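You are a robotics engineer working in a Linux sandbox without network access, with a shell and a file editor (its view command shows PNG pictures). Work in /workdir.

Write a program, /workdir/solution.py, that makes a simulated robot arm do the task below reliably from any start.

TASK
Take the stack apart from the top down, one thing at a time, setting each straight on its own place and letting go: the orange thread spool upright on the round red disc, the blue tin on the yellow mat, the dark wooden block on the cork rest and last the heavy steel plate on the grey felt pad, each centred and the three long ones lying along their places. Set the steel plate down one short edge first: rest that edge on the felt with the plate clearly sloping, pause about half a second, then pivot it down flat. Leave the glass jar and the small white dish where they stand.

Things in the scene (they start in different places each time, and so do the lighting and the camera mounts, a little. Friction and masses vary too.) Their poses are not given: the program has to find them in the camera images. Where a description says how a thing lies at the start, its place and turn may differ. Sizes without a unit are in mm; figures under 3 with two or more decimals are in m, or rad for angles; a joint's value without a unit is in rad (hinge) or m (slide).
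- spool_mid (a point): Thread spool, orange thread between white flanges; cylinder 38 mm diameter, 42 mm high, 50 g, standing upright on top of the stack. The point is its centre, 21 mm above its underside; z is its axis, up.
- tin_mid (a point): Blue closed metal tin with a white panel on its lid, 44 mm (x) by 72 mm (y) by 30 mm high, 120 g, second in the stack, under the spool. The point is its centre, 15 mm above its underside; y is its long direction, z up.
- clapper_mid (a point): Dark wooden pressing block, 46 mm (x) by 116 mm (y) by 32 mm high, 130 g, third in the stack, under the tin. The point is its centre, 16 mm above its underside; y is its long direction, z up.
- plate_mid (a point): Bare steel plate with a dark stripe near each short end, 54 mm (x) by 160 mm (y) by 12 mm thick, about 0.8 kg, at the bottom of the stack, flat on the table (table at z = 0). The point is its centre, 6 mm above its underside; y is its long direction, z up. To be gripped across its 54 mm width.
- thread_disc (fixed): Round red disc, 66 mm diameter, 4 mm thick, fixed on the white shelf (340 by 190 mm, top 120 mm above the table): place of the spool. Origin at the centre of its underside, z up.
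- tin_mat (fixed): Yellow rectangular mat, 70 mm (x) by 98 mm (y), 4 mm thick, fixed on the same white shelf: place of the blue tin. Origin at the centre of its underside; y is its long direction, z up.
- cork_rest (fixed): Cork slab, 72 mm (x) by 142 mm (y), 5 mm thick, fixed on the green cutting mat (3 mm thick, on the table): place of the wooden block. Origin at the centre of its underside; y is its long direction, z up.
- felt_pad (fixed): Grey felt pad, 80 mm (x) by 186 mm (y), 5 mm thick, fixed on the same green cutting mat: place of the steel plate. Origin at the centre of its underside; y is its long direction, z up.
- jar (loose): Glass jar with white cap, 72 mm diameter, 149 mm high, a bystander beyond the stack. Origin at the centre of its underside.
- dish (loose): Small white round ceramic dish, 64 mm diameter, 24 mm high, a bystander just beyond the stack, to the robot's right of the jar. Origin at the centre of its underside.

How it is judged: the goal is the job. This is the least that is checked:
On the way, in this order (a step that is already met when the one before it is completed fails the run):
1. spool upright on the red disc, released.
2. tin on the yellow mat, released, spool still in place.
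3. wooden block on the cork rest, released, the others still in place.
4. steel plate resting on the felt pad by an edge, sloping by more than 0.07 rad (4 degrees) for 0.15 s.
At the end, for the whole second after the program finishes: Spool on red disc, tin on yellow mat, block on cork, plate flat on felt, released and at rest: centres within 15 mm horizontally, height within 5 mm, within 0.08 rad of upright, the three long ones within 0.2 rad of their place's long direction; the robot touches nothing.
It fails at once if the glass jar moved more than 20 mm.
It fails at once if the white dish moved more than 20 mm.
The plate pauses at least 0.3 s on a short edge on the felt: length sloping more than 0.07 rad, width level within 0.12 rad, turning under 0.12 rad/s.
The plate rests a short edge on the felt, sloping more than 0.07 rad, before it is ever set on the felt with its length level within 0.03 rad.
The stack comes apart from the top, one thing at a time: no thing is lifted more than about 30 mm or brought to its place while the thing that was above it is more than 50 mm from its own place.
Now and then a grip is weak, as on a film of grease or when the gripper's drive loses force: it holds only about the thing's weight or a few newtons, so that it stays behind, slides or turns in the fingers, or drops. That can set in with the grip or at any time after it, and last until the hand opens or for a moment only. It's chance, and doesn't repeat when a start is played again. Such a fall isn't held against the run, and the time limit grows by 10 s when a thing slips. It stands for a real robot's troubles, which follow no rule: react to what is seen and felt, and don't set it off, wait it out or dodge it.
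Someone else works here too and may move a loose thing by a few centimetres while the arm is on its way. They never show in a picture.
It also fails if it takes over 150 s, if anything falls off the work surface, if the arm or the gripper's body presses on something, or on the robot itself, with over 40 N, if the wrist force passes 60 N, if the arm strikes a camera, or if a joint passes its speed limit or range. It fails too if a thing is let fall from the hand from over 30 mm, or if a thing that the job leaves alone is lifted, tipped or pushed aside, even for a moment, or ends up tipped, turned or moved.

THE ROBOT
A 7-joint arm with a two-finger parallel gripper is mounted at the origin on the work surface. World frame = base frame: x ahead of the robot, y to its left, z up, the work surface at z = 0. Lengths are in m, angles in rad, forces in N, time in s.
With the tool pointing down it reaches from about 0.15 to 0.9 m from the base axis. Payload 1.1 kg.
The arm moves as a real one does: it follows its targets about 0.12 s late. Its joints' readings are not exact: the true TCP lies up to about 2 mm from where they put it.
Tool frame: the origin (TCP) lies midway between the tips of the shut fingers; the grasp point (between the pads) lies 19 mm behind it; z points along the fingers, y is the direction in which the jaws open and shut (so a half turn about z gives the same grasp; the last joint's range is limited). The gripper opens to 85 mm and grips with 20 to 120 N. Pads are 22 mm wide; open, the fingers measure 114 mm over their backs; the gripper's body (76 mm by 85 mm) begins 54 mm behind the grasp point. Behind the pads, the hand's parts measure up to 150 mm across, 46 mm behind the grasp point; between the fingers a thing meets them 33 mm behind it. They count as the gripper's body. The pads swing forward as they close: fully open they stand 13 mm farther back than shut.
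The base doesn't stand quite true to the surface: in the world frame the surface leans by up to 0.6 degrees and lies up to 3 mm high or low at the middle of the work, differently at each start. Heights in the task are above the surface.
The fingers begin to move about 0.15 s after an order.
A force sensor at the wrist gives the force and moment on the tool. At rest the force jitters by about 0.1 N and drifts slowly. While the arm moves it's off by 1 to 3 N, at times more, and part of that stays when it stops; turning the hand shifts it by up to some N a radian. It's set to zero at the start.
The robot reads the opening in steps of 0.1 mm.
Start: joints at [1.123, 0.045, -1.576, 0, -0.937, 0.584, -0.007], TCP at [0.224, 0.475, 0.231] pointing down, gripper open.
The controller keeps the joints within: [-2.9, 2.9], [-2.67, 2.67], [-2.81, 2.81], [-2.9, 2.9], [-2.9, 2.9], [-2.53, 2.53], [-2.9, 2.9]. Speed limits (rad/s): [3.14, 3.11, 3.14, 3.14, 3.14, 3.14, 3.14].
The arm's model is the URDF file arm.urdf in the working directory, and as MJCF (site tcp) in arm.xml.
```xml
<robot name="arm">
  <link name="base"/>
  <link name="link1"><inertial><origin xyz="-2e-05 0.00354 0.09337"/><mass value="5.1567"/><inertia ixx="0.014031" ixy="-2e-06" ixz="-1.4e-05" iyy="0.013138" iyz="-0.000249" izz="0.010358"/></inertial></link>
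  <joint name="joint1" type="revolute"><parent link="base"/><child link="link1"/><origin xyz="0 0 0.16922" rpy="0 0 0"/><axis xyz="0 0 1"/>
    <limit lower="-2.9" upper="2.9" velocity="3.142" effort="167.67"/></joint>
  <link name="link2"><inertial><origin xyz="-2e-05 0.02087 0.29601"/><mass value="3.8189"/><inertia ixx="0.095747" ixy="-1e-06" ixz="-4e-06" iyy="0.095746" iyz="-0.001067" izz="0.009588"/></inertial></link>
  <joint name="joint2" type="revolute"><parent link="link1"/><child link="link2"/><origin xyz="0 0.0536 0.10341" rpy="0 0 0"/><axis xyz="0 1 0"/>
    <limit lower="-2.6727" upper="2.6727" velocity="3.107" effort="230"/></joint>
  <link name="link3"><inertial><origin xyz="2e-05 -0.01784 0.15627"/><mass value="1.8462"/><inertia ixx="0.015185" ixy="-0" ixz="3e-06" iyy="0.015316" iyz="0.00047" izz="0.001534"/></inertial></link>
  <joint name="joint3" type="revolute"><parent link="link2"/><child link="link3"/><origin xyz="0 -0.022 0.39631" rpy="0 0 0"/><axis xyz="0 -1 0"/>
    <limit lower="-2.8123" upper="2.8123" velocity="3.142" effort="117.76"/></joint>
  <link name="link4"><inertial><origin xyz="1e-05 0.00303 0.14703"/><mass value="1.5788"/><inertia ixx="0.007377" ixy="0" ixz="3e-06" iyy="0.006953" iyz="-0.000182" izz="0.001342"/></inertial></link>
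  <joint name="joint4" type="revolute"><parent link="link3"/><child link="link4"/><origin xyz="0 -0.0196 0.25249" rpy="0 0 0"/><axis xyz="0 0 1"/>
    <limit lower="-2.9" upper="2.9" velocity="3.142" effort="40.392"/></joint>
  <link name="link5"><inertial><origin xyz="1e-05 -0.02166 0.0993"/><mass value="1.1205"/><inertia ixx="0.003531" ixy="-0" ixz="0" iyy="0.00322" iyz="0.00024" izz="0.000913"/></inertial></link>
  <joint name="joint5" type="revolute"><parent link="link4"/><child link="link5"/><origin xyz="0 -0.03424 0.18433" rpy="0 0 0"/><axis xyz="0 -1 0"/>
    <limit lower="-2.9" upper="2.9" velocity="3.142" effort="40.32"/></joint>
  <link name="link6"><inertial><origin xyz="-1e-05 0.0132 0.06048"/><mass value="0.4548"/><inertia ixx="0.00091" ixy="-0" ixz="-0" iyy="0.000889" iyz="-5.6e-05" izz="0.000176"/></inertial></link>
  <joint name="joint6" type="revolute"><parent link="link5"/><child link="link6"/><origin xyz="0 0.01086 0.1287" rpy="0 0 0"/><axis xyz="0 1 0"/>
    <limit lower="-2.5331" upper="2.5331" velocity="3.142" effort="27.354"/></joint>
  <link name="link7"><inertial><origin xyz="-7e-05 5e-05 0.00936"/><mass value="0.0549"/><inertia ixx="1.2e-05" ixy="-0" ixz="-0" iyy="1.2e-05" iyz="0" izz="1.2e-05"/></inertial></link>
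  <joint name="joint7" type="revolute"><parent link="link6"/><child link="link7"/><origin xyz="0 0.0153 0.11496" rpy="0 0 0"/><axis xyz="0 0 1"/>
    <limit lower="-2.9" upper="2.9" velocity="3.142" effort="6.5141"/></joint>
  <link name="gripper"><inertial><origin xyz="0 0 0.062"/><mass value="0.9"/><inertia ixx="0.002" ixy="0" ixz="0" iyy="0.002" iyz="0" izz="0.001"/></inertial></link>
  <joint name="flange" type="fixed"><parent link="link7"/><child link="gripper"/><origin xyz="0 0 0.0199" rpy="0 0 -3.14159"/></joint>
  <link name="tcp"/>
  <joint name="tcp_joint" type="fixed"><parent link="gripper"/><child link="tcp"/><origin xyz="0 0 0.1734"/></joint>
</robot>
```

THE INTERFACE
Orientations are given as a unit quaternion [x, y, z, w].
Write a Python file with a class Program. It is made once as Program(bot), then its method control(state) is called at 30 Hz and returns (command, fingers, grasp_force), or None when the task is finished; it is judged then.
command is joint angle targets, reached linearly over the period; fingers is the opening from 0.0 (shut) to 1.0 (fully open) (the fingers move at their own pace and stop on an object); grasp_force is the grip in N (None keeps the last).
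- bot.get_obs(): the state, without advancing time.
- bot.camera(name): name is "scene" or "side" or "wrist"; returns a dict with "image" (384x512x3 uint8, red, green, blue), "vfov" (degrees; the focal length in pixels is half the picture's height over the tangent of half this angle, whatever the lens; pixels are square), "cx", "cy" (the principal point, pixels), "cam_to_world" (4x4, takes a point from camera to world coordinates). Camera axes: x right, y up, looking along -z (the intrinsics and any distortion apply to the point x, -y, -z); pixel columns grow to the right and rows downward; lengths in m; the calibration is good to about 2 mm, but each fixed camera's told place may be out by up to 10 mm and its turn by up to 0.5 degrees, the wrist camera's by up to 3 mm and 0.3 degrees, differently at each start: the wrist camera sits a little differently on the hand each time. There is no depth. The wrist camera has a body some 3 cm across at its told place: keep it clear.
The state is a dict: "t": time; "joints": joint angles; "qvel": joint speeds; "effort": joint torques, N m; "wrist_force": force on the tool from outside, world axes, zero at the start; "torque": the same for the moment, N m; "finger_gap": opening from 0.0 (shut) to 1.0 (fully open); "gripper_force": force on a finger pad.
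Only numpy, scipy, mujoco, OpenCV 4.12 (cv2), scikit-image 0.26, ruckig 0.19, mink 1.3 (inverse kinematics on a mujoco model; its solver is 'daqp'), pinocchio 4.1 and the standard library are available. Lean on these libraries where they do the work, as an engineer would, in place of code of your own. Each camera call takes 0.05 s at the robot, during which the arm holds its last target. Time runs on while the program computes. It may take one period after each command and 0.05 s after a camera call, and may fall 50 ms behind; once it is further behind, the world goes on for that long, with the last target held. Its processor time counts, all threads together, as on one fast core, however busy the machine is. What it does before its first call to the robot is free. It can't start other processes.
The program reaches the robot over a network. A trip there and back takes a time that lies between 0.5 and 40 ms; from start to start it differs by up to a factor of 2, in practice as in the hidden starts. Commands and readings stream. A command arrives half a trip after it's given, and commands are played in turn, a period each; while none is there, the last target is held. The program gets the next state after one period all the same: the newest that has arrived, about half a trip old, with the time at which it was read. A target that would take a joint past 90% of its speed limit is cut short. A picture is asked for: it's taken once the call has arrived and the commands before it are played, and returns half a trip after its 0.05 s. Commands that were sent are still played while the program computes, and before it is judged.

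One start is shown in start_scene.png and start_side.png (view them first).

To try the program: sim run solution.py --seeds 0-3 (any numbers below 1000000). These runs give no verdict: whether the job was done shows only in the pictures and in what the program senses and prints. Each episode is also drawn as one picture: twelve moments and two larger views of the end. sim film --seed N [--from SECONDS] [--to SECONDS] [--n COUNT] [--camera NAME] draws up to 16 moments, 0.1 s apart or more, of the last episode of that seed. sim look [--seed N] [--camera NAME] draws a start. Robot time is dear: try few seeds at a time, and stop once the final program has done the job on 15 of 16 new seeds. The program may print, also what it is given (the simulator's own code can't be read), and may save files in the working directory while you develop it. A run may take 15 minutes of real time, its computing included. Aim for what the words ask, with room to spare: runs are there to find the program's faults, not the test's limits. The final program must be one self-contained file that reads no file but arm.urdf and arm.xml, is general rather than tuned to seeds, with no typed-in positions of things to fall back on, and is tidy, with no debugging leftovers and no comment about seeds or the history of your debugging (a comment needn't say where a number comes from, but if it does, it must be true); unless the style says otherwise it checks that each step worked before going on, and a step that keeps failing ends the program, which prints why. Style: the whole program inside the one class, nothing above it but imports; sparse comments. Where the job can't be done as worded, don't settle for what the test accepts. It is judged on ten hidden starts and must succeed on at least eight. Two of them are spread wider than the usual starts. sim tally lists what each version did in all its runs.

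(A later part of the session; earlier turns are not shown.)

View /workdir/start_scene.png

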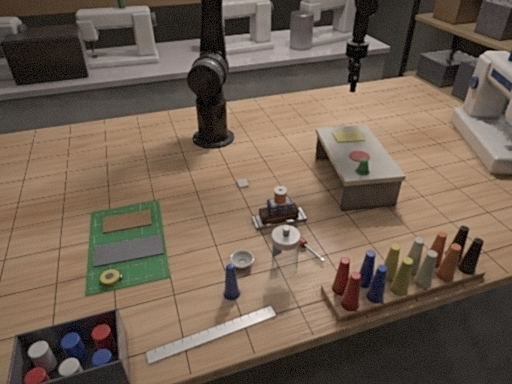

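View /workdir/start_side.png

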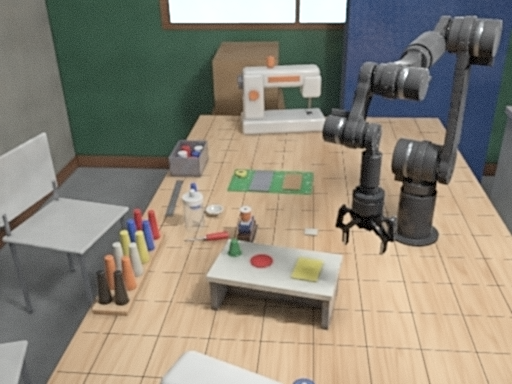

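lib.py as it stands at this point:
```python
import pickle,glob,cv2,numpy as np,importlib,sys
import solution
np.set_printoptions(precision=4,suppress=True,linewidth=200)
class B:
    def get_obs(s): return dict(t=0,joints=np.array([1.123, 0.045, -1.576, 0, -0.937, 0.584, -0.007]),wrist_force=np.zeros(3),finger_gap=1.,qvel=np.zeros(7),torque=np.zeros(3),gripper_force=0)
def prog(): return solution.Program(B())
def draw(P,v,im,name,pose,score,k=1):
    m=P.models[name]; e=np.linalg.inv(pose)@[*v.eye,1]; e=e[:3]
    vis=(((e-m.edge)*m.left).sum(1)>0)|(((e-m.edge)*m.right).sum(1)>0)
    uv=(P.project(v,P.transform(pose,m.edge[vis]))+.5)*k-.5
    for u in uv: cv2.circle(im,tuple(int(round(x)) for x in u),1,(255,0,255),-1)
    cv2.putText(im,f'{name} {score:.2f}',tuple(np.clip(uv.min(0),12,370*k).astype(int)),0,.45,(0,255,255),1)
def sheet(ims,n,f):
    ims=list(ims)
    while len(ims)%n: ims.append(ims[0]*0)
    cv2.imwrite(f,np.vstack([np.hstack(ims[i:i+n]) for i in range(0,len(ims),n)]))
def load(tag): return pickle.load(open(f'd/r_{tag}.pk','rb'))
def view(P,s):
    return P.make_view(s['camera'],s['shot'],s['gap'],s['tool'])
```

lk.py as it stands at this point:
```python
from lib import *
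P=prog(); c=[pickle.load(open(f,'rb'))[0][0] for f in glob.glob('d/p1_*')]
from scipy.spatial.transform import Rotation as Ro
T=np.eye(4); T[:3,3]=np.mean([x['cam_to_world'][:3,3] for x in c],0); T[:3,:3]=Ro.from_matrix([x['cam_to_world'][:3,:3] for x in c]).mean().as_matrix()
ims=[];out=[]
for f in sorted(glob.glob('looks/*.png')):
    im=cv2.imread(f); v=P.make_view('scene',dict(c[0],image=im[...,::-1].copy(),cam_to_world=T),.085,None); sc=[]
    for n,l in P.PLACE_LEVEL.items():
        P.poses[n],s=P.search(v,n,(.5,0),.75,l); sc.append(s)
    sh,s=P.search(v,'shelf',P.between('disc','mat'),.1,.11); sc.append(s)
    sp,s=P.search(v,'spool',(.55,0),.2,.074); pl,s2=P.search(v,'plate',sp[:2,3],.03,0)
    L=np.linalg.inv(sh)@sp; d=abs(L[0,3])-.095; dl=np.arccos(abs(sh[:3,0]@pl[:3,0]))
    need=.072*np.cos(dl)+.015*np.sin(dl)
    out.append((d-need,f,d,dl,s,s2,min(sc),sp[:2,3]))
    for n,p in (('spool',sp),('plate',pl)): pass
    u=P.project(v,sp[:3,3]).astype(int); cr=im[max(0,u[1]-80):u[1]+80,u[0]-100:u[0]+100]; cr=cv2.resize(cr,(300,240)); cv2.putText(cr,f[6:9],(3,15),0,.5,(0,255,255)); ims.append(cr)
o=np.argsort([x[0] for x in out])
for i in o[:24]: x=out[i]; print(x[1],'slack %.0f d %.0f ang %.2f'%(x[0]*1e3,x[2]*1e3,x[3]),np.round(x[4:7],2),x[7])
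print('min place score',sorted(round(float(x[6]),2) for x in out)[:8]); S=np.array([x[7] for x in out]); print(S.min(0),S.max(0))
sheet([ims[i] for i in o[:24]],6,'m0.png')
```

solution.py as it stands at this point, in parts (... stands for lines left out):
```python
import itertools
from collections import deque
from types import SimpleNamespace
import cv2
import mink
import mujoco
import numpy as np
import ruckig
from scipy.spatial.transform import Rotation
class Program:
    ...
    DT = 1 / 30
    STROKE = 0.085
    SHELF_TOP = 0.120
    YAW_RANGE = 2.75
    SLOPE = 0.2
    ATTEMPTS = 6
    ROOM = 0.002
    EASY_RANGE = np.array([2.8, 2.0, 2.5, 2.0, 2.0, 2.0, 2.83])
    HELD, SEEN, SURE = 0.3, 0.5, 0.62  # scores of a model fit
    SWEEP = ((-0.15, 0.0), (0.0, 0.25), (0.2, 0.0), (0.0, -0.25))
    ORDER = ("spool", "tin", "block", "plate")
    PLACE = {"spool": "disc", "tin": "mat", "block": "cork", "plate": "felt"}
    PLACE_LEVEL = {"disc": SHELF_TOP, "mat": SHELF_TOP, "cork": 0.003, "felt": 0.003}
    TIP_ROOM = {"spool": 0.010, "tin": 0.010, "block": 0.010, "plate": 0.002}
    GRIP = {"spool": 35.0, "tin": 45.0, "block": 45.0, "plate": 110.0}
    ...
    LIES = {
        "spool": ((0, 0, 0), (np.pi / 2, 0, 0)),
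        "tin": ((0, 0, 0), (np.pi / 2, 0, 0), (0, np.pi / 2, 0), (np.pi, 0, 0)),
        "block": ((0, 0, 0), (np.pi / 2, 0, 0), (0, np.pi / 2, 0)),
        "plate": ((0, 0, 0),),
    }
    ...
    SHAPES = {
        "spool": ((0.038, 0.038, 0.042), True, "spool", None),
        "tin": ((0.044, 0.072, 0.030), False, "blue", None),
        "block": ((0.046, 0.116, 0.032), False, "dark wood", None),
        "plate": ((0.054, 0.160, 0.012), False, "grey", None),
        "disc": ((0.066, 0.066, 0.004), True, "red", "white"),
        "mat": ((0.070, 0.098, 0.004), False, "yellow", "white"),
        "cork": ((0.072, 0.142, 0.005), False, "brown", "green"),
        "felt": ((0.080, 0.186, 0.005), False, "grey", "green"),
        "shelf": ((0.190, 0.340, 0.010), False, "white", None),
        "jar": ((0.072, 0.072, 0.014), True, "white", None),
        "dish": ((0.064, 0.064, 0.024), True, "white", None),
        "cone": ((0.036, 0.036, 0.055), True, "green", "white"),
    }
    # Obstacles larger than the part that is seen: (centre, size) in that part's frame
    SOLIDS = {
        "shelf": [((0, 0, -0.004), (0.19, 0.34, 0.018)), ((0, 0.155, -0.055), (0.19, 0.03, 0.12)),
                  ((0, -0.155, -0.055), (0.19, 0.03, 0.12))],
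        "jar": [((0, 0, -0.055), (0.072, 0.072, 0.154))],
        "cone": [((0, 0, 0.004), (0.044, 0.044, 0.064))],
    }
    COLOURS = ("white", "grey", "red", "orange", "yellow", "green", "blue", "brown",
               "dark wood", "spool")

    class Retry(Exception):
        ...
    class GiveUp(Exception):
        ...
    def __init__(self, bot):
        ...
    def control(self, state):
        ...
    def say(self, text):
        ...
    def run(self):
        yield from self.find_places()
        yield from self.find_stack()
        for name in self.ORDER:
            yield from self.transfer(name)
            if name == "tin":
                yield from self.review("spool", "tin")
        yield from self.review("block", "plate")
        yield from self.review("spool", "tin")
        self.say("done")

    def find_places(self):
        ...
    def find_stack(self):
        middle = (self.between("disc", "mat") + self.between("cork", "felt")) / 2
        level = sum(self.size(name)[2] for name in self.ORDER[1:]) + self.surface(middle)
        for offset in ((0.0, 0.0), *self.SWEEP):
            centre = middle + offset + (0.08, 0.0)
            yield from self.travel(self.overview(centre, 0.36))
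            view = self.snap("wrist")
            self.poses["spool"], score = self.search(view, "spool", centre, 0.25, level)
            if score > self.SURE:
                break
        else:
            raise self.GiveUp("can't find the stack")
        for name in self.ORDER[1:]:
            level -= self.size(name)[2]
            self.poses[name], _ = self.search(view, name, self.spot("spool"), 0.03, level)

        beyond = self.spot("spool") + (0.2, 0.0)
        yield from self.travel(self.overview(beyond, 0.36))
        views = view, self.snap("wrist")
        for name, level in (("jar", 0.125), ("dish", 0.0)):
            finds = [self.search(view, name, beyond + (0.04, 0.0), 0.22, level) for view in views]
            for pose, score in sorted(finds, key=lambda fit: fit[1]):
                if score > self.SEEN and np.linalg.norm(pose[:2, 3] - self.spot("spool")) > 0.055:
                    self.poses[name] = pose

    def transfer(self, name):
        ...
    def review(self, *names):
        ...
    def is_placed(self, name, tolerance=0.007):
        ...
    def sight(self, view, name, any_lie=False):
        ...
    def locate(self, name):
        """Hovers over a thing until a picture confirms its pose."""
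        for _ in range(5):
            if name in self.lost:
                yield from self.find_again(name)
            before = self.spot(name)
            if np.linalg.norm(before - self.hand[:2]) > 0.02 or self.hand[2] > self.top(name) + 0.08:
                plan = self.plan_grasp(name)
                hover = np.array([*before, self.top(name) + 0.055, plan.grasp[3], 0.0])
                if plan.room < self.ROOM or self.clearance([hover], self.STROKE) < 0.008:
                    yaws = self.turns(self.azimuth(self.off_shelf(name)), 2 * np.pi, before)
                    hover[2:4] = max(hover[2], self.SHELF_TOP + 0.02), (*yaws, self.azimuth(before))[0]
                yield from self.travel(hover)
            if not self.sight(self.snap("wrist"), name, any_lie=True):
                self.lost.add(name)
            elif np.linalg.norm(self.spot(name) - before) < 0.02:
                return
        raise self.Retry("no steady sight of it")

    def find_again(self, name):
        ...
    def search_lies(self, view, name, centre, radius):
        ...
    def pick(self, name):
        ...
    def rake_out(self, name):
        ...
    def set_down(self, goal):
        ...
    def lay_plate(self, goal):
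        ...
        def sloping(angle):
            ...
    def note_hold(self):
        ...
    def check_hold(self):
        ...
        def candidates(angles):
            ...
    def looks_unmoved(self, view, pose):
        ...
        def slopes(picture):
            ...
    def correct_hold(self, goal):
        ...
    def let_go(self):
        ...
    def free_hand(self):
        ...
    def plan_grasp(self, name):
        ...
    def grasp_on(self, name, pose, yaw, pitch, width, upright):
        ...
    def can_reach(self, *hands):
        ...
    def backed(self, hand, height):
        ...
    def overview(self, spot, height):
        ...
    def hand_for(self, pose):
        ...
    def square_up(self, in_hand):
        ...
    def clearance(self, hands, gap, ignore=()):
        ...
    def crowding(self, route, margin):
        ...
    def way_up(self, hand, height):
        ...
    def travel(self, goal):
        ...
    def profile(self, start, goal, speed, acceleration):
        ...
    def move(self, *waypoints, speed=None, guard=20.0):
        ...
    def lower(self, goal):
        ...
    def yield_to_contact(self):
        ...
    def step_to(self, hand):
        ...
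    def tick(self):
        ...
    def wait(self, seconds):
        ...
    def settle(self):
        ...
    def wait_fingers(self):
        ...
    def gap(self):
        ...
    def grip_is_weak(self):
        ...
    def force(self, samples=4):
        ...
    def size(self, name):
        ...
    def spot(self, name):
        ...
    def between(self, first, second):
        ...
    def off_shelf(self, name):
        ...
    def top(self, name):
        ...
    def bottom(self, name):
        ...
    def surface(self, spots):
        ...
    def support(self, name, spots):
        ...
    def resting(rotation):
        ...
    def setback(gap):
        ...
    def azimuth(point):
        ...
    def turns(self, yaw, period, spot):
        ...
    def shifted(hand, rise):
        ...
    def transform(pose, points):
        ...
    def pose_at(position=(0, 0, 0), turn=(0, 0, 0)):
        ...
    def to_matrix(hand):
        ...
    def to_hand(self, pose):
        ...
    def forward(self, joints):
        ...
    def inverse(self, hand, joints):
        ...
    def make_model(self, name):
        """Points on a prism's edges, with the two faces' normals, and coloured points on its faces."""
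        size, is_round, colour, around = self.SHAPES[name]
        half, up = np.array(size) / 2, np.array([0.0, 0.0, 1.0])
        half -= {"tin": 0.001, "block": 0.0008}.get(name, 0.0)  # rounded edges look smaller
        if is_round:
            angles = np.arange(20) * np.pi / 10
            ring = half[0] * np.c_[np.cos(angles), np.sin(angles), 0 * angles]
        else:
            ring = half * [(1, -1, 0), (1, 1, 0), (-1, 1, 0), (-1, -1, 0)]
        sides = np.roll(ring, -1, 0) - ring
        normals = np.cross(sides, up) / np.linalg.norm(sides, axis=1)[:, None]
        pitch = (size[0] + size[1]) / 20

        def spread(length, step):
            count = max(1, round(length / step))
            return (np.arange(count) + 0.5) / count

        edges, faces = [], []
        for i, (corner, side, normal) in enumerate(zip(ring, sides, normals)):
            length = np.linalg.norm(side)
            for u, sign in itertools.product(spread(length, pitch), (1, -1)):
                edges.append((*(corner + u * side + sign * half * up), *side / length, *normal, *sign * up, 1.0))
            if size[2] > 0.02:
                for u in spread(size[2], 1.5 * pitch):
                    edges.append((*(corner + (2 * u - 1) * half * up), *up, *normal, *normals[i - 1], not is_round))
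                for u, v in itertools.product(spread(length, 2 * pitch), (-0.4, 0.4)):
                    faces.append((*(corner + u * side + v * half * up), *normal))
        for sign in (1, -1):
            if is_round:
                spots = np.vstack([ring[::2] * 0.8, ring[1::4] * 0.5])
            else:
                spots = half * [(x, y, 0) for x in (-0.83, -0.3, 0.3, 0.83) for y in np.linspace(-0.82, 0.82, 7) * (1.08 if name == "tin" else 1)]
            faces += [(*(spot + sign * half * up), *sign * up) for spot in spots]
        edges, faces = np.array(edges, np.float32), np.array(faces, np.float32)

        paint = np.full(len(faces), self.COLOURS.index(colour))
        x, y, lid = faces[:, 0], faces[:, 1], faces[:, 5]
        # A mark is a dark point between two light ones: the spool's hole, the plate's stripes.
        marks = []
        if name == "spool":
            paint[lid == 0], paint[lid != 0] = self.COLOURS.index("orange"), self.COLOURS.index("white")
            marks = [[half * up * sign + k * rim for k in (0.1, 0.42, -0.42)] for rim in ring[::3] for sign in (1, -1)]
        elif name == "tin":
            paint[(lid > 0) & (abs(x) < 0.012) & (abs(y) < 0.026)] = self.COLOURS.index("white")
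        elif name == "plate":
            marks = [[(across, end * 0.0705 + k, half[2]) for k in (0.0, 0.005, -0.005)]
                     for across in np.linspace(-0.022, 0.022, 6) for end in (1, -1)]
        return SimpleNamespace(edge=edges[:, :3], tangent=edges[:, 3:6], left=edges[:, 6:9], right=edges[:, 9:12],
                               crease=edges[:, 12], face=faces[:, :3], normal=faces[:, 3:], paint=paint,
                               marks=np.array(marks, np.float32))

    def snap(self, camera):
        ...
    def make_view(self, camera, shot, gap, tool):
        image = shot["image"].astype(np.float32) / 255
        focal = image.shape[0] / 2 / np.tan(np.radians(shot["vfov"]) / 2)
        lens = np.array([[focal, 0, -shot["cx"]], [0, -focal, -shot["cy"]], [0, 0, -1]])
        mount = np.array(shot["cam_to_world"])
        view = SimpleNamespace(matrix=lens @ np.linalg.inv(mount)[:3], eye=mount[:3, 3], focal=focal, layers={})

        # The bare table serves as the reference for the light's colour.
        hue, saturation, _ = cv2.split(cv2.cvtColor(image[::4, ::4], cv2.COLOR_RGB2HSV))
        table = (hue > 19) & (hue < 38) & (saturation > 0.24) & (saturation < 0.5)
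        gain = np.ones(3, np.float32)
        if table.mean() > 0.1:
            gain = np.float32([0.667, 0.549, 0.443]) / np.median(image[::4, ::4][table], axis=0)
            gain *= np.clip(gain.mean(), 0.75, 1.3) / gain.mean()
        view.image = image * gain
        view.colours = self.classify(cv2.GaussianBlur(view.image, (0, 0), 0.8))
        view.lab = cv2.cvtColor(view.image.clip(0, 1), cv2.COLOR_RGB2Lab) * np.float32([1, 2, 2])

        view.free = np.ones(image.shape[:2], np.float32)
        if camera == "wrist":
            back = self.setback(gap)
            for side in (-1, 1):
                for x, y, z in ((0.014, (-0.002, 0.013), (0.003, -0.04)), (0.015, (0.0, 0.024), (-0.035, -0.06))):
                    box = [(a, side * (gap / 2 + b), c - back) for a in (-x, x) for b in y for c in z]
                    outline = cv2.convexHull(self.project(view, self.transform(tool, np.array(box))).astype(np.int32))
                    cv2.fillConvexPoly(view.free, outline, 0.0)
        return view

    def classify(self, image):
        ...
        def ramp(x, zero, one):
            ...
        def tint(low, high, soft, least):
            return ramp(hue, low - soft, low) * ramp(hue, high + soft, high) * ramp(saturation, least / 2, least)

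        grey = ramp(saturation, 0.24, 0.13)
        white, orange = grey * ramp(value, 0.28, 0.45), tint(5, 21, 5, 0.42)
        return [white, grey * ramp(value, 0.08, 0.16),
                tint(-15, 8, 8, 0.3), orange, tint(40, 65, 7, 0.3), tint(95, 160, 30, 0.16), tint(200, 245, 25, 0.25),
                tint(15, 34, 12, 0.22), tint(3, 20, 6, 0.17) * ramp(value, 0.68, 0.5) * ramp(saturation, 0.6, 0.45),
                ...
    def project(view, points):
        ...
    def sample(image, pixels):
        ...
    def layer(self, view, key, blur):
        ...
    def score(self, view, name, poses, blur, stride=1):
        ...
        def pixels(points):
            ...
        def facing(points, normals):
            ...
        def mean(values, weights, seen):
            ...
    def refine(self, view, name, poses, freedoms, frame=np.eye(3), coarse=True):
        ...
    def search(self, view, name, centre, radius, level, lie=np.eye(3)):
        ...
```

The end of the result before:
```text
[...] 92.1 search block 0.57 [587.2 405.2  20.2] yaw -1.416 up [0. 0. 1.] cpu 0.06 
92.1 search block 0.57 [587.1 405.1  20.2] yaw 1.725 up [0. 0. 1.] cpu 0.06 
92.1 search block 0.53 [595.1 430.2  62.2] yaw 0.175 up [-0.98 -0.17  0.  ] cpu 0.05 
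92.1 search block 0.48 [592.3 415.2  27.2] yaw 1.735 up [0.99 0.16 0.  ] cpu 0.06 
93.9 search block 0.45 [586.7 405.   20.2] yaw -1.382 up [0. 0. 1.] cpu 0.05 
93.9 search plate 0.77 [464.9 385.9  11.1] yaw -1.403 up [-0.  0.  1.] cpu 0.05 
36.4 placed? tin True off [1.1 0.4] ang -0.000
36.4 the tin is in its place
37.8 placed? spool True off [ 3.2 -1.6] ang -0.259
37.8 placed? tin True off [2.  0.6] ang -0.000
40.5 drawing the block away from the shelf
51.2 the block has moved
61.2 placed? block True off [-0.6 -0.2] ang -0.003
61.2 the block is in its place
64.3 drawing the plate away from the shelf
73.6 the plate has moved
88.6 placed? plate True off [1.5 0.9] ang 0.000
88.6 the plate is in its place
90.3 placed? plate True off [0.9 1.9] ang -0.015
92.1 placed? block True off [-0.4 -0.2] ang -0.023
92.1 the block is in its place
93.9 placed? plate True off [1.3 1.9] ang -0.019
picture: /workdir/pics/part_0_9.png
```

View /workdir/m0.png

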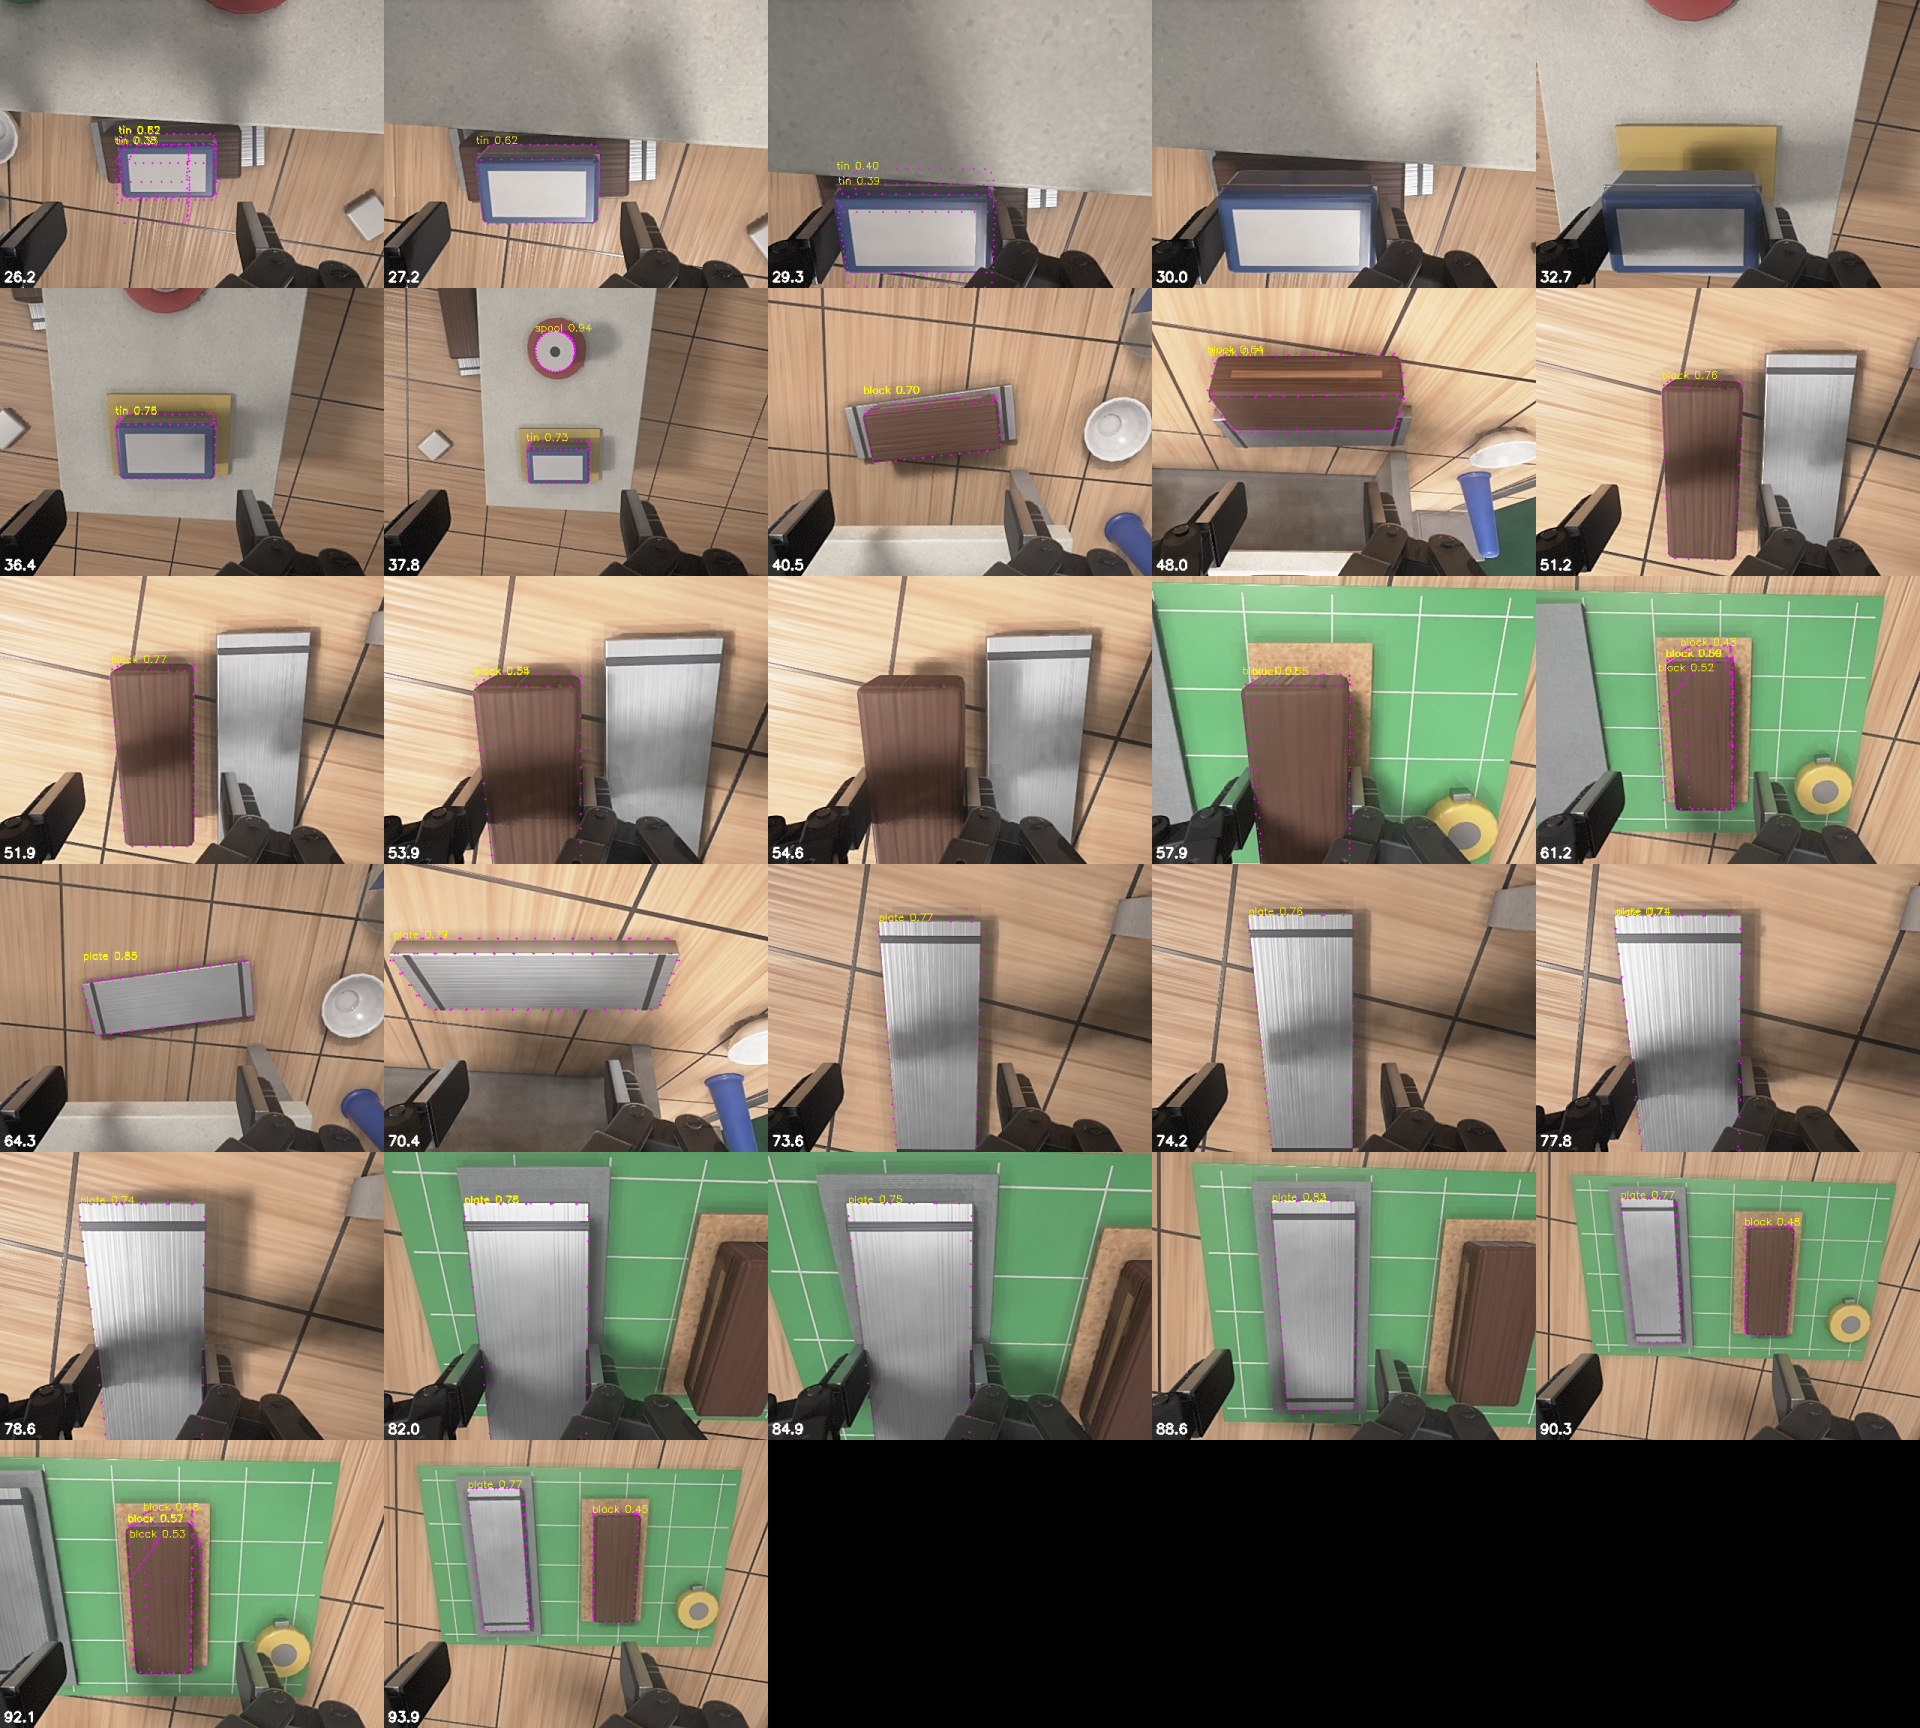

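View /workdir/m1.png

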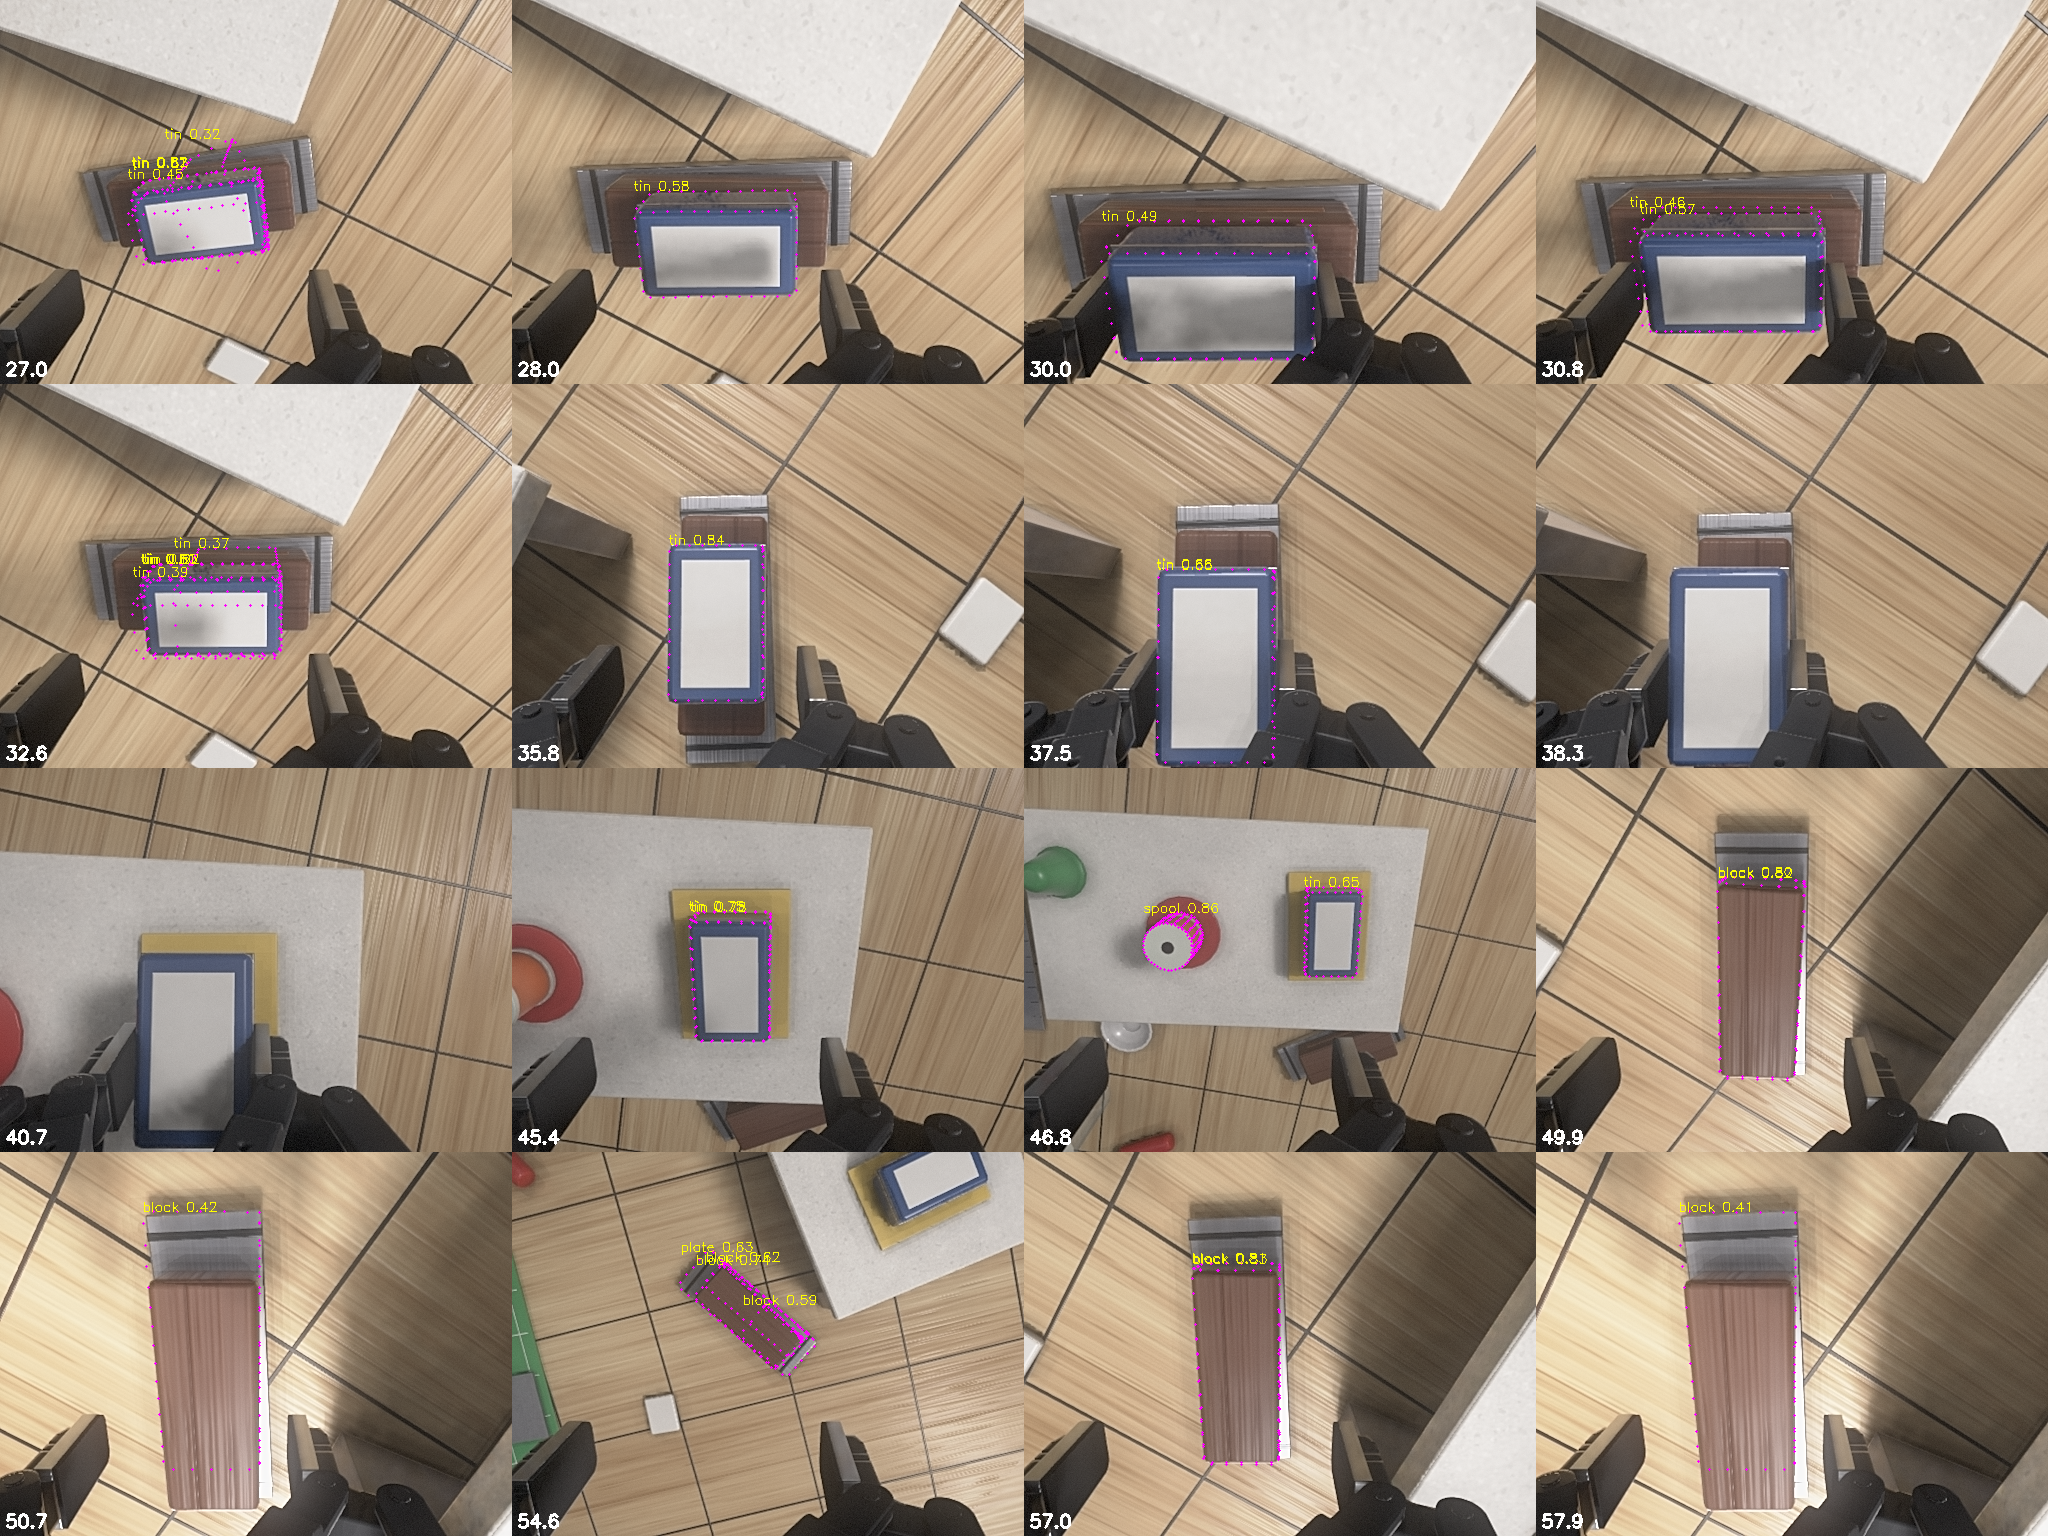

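```bash
cd /workdir; cat > t4.py <<'E'
from lib import *
P=prog(); rows=[]; prof=[]
for f_ in glob.glob('d/r_*'):
    r=pickle.load(open(f_,'rb'))
    for f in r['fits']:
        if f['kind']!='search' or f['pose'][2,2]<.9: continue
        s=r['shots'][f['i']]
        if f['name']=='block' and s['t']>36 and f['score']>.40 and f['a'][2] is not None and not(f_.endswith('13149.pk') and s['t']>60):
            v=view(P,s); h=cv2.cvtColor(cv2.GaussianBlur(v.image,(0,0),.8),cv2.COLOR_RGB2HSV)
            def g(xs,z):
                pts=np.array([[(x,y,z) for x in xs] for y in np.linspace(-.03,.04,15)]); return P.sample(h,P.project(v,P.transform(f['pose'],pts))).reshape(-1,3)
            a=g(np.linspace(-.017,.017,9),.016); oncork=np.linalg.norm(f['pose'][:2,3]-f['poses']['cork'][:2,3])<.01
            b=g([-.031,.031] if oncork else [-.045,.045],-.016)
            rows.append((f_[4:-3],s['t'],f['score'],oncork,*np.median(a,0),*np.median(b,0)))
        if f['name']=='tin' and f['score']>.8 and s['t']>20:
            v=view(P,s); b=v.colours[P.COLOURS.index('blue')]; t=np.arange(-.04,.04,.0005)
            px=P.sample(b,P.project(v,P.transform(f['pose'],np.array([[(x,0,.014) for x in t],[(0,x,.014) for x in t]]))))
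            prof.append([ (px[0][abs(t)<.019]<.5).sum()*.5,(px[1][abs(t)<.033]<.5).sum()*.5])
print(np.median(prof,0),np.std(prof,0))
for c in (0,1):
    A=np.array([r[4:] for r in rows if r[3]==c]); print(c,len(A)); print(np.percentile(A,[0,5,25,50,75,95,100],axis=0).round(2))
for r in sorted(rows,key=lambda r:r[2])[:14]: print(r[0],np.round(r[1:],2))
E
python t4.py
```

```text
Traceback (most recent call last):
  File "/workdir/t4.py", line 8, in <module>
    if f['name']=='block' and s['t']>36 and f['score']>.40 and f['a'][2] is not None and not(f_.endswith('13149.pk') and s['t']>60):
                                                               ~~~~~~^^^
IndexError: tuple index out of range
```

```bash
cd /workdir; sed -i "s/and f\['a'\]\[2\] is not None/and len(f['a'])>2 and f['a'][2] is not None/" t4.py; python t4.py
```

```text
[31. 57.] [0.3804 0.5698]
0 56
[[ 11.95   0.06   0.28  21.12   0.15   0.4 ]
 [ 13.05   0.24   0.3   25.41   0.21   0.45]
 [ 14.53   0.3    0.34  27.97   0.31   0.51]
 [ 15.22   0.31   0.37  28.62   0.33   0.62]
 [ 17.53   0.32   0.46  56.51   0.35   0.75]
 [ 20.5    0.38   0.76 131.86   0.41   1.14]
 [ 42.54   0.38   0.76 165.68   0.41   1.14]]
1 25
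[[ 9.36  0.25  0.32 19.65  0.33  0.38]
 [11.73  0.26  0.32 20.67  0.33  0.39]
 [15.32  0.29  0.35 23.26  0.35  0.41]
 [16.82  0.33  0.35 25.58  0.35  0.45]
 [18.46  0.34  0.37 29.87  0.36  0.52]
 [21.53  0.37  0.41 30.73  0.38  0.55]
 [21.68  0.37  0.43 30.96  0.4   0.57]]
33412 [38.12  0.4   0.   42.54  0.06  0.73 28.44  0.34  0.46]
33719 [57.88  0.41  0.   15.3   0.32  0.76 33.97  0.26  1.14]
33719 [86.68  0.41  0.   15.3   0.32  0.76 33.86  0.26  1.14]
33719 [65.17  0.41  0.   14.04  0.32  0.76 32.13  0.26  1.14]
33719 [50.7   0.42  0.   15.26  0.31  0.76 34.03  0.26  1.14]
33719 [72.34  0.42  0.   15.29  0.32  0.76 33.87  0.26  1.14]
33719 [79.52  0.42  0.   15.33  0.32  0.76 33.96  0.26  1.14]
23366 [93.92  0.45  1.   21.68  0.33  0.35 30.55  0.35  0.52]
23366 [97.5   0.46  1.   21.63  0.34  0.35 30.3   0.35  0.52]
23366 [90.32  0.48  1.   21.14  0.33  0.35 29.87  0.35  0.52]
23366 [95.67  0.53  1.   19.13  0.34  0.35 30.77  0.35  0.51]
23366 [99.27  0.54  1.   19.22  0.34  0.35 30.96  0.35  0.52]
29625 [138.72   0.55   1.    14.     0.3    0.34  20.67   0.35   0.4 ]
23366 [92.08  0.57  1.   18.46  0.33  0.35 30.1   0.34  0.54]
```

```bash
cd /workdir; python - <<'E'
s=open('solution.py').read()
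def rep(a,b):
    global s
    assert s.count(a)==1,(a,s.count(a)); s=s.replace(a,b)
rep('''        hue, saturation, _ = cv2.split(cv2.cvtColor(image[::4, ::4], cv2.COLOR_RGB2HSV))
        table = (hue > 19) & (hue < 38) & (saturation > 0.24) & (saturation < 0.5)
''','''        hue, saturation, value = cv2.split(cv2.cvtColor(image[::4, ::4], cv2.COLOR_RGB2HSV))
        green = ((hue > 90) & (hue < 160) & (saturation > 0.15)).astype(np.uint8)
        cutting_mat = cv2.morphologyEx(green, cv2.MORPH_CLOSE, np.ones((41, 41))) > 0
        table = (hue > 21) & (hue < 38) & (saturation > 0.22) & (saturation < 0.5) & (value < 0.97) & ~cutting_mat
''')
rep("if table.mean() > 0.1:","if table.mean() > 0.04:")
rep("np.clip(gain.mean(), 0.75, 1.3)","np.clip(gain.mean(), 0.8, 1.15)")
rep("ramp(value, 0.68, 0.5)","ramp(value, 0.95, 0.7)")
rep('''        edges, faces = np.array(edges, np.float32)''','''        if name == "tin":
            panel = ring * (0.0155 / half[0], 0.0285 / half[1], 0) + half * up
            for corner, side in zip(panel, np.roll(panel, -1, 0) - panel):
                length = np.linalg.norm(side)
                edges += [(*(corner + u * side), *side / length, *up, *up, 1.0) for u in spread(length, pitch)]
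        edges, faces = np.array(edges, np.float32)''')
rep('(("jar", 0.125), ("dish", 0.0))','(("jar", 0.109), ("dish", 0.0))')
rep('"jar": [((0, 0, -0.055), (0.072, 0.072, 0.154))],','"jar": [((0, 0, -0.04), (0.076, 0.076, 0.152))],')
rep('''            if np.linalg.norm(before - self.hand[:2]) > 0.02 or self.hand[2] > self.top(name) + 0.08:''','''            if np.linalg.norm(before - self.hand[:2]) > 0.02 or self.hand[2] > self.top(name) + 0.08 or abs(self.hand[4]) > 0.3:''')
open('solution.py','w').write(s)
E
cat > t5.py <<'E'
from lib import *
P=prog(); res={}
for f_ in glob.glob('d/r_*'):
    r=pickle.load(open(f_,'rb'))
    for f in r['fits']:
        s=r['shots'][f['i']]
        if f['kind']!='search' or f['name'] not in ('tin','block') or s['t']<20 or len(f['a'])<4 or f['a'][2] is None or f['pose'][2,2]<.9: continue
        v=view(P,s); p,sc=P.search(v,f['name'],*f['a'])
        wrong=P.search(v,'tin',*f['a'][:3],P.pose_at(turn=(np.pi,0,0))[:3,:3])[1] if f['name']=='tin' else 0
        res.setdefault(f['name'],[]).append((sc,f['score'],np.linalg.norm(p[:2,3]-f['pose'][:2,3])*1e3,s['t'],int(f_[4:-3]),sc-wrong))
for n,v in res.items():
    v=np.array(sorted(v)); print(n,len(v),np.percentile(v[:,0],[0,5,25,50,100]),'margin',v[:,5].min()); print(v[:6].round(2)); print(v[v[:,2]>2.5].round(2))
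E
python t5.py; python lk.py | tail -2
```

```text
tin 61 [0.5948 0.6297 0.746  0.7963 0.8969] margin 0.0711166262626648
[[    0.59     0.58     0.39    27.98 33719.       0.11]
 [    0.61     0.62     0.49    27.22 23366.       0.09]
 [    0.63     0.61     0.5     26.98 33719.       0.11]
 [    0.63     0.62     0.72    32.58 33719.       0.1 ]
 [    0.64     0.62     0.62    26.19 23366.       0.11]
 [    0.64     0.66     0.34    26.83 30930.       0.07]]
[]
block 89 [0.4229 0.5355 0.6708 0.7374 0.8439] margin 0.4229418635368347
[[    0.42     0.48     0.46    90.32 23366.       0.42]
 [    0.43     0.46     0.25    97.5  23366.       0.43]
 [    0.44     0.45     0.      93.92 23366.       0.44]
 [    0.53     0.54     0.      99.27 23366.       0.53]
 [    0.54     0.57     0.13    92.08 23366.       0.54]
 [    0.54     0.53     0.      95.67 23366.       0.54]]
[[    0.77     0.42    25.34    79.52 33719.       0.77]
 [    0.77     0.42    25.31    72.34 33719.       0.77]
 [    0.77     0.42    25.39    50.7  33719.       0.77]
 [    0.77     0.41    25.29    57.88 33719.       0.77]
 [    0.77     0.41    25.42    65.17 33719.       0.77]
 [    0.77     0.41    25.12    86.68 33719.       0.77]]
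min place score [0.57, 0.59, 0.64, 0.65, 0.65, 0.65, 0.67, 0.67]
[ 0.4237 -0.1686] [0.7101 0.1575]
```

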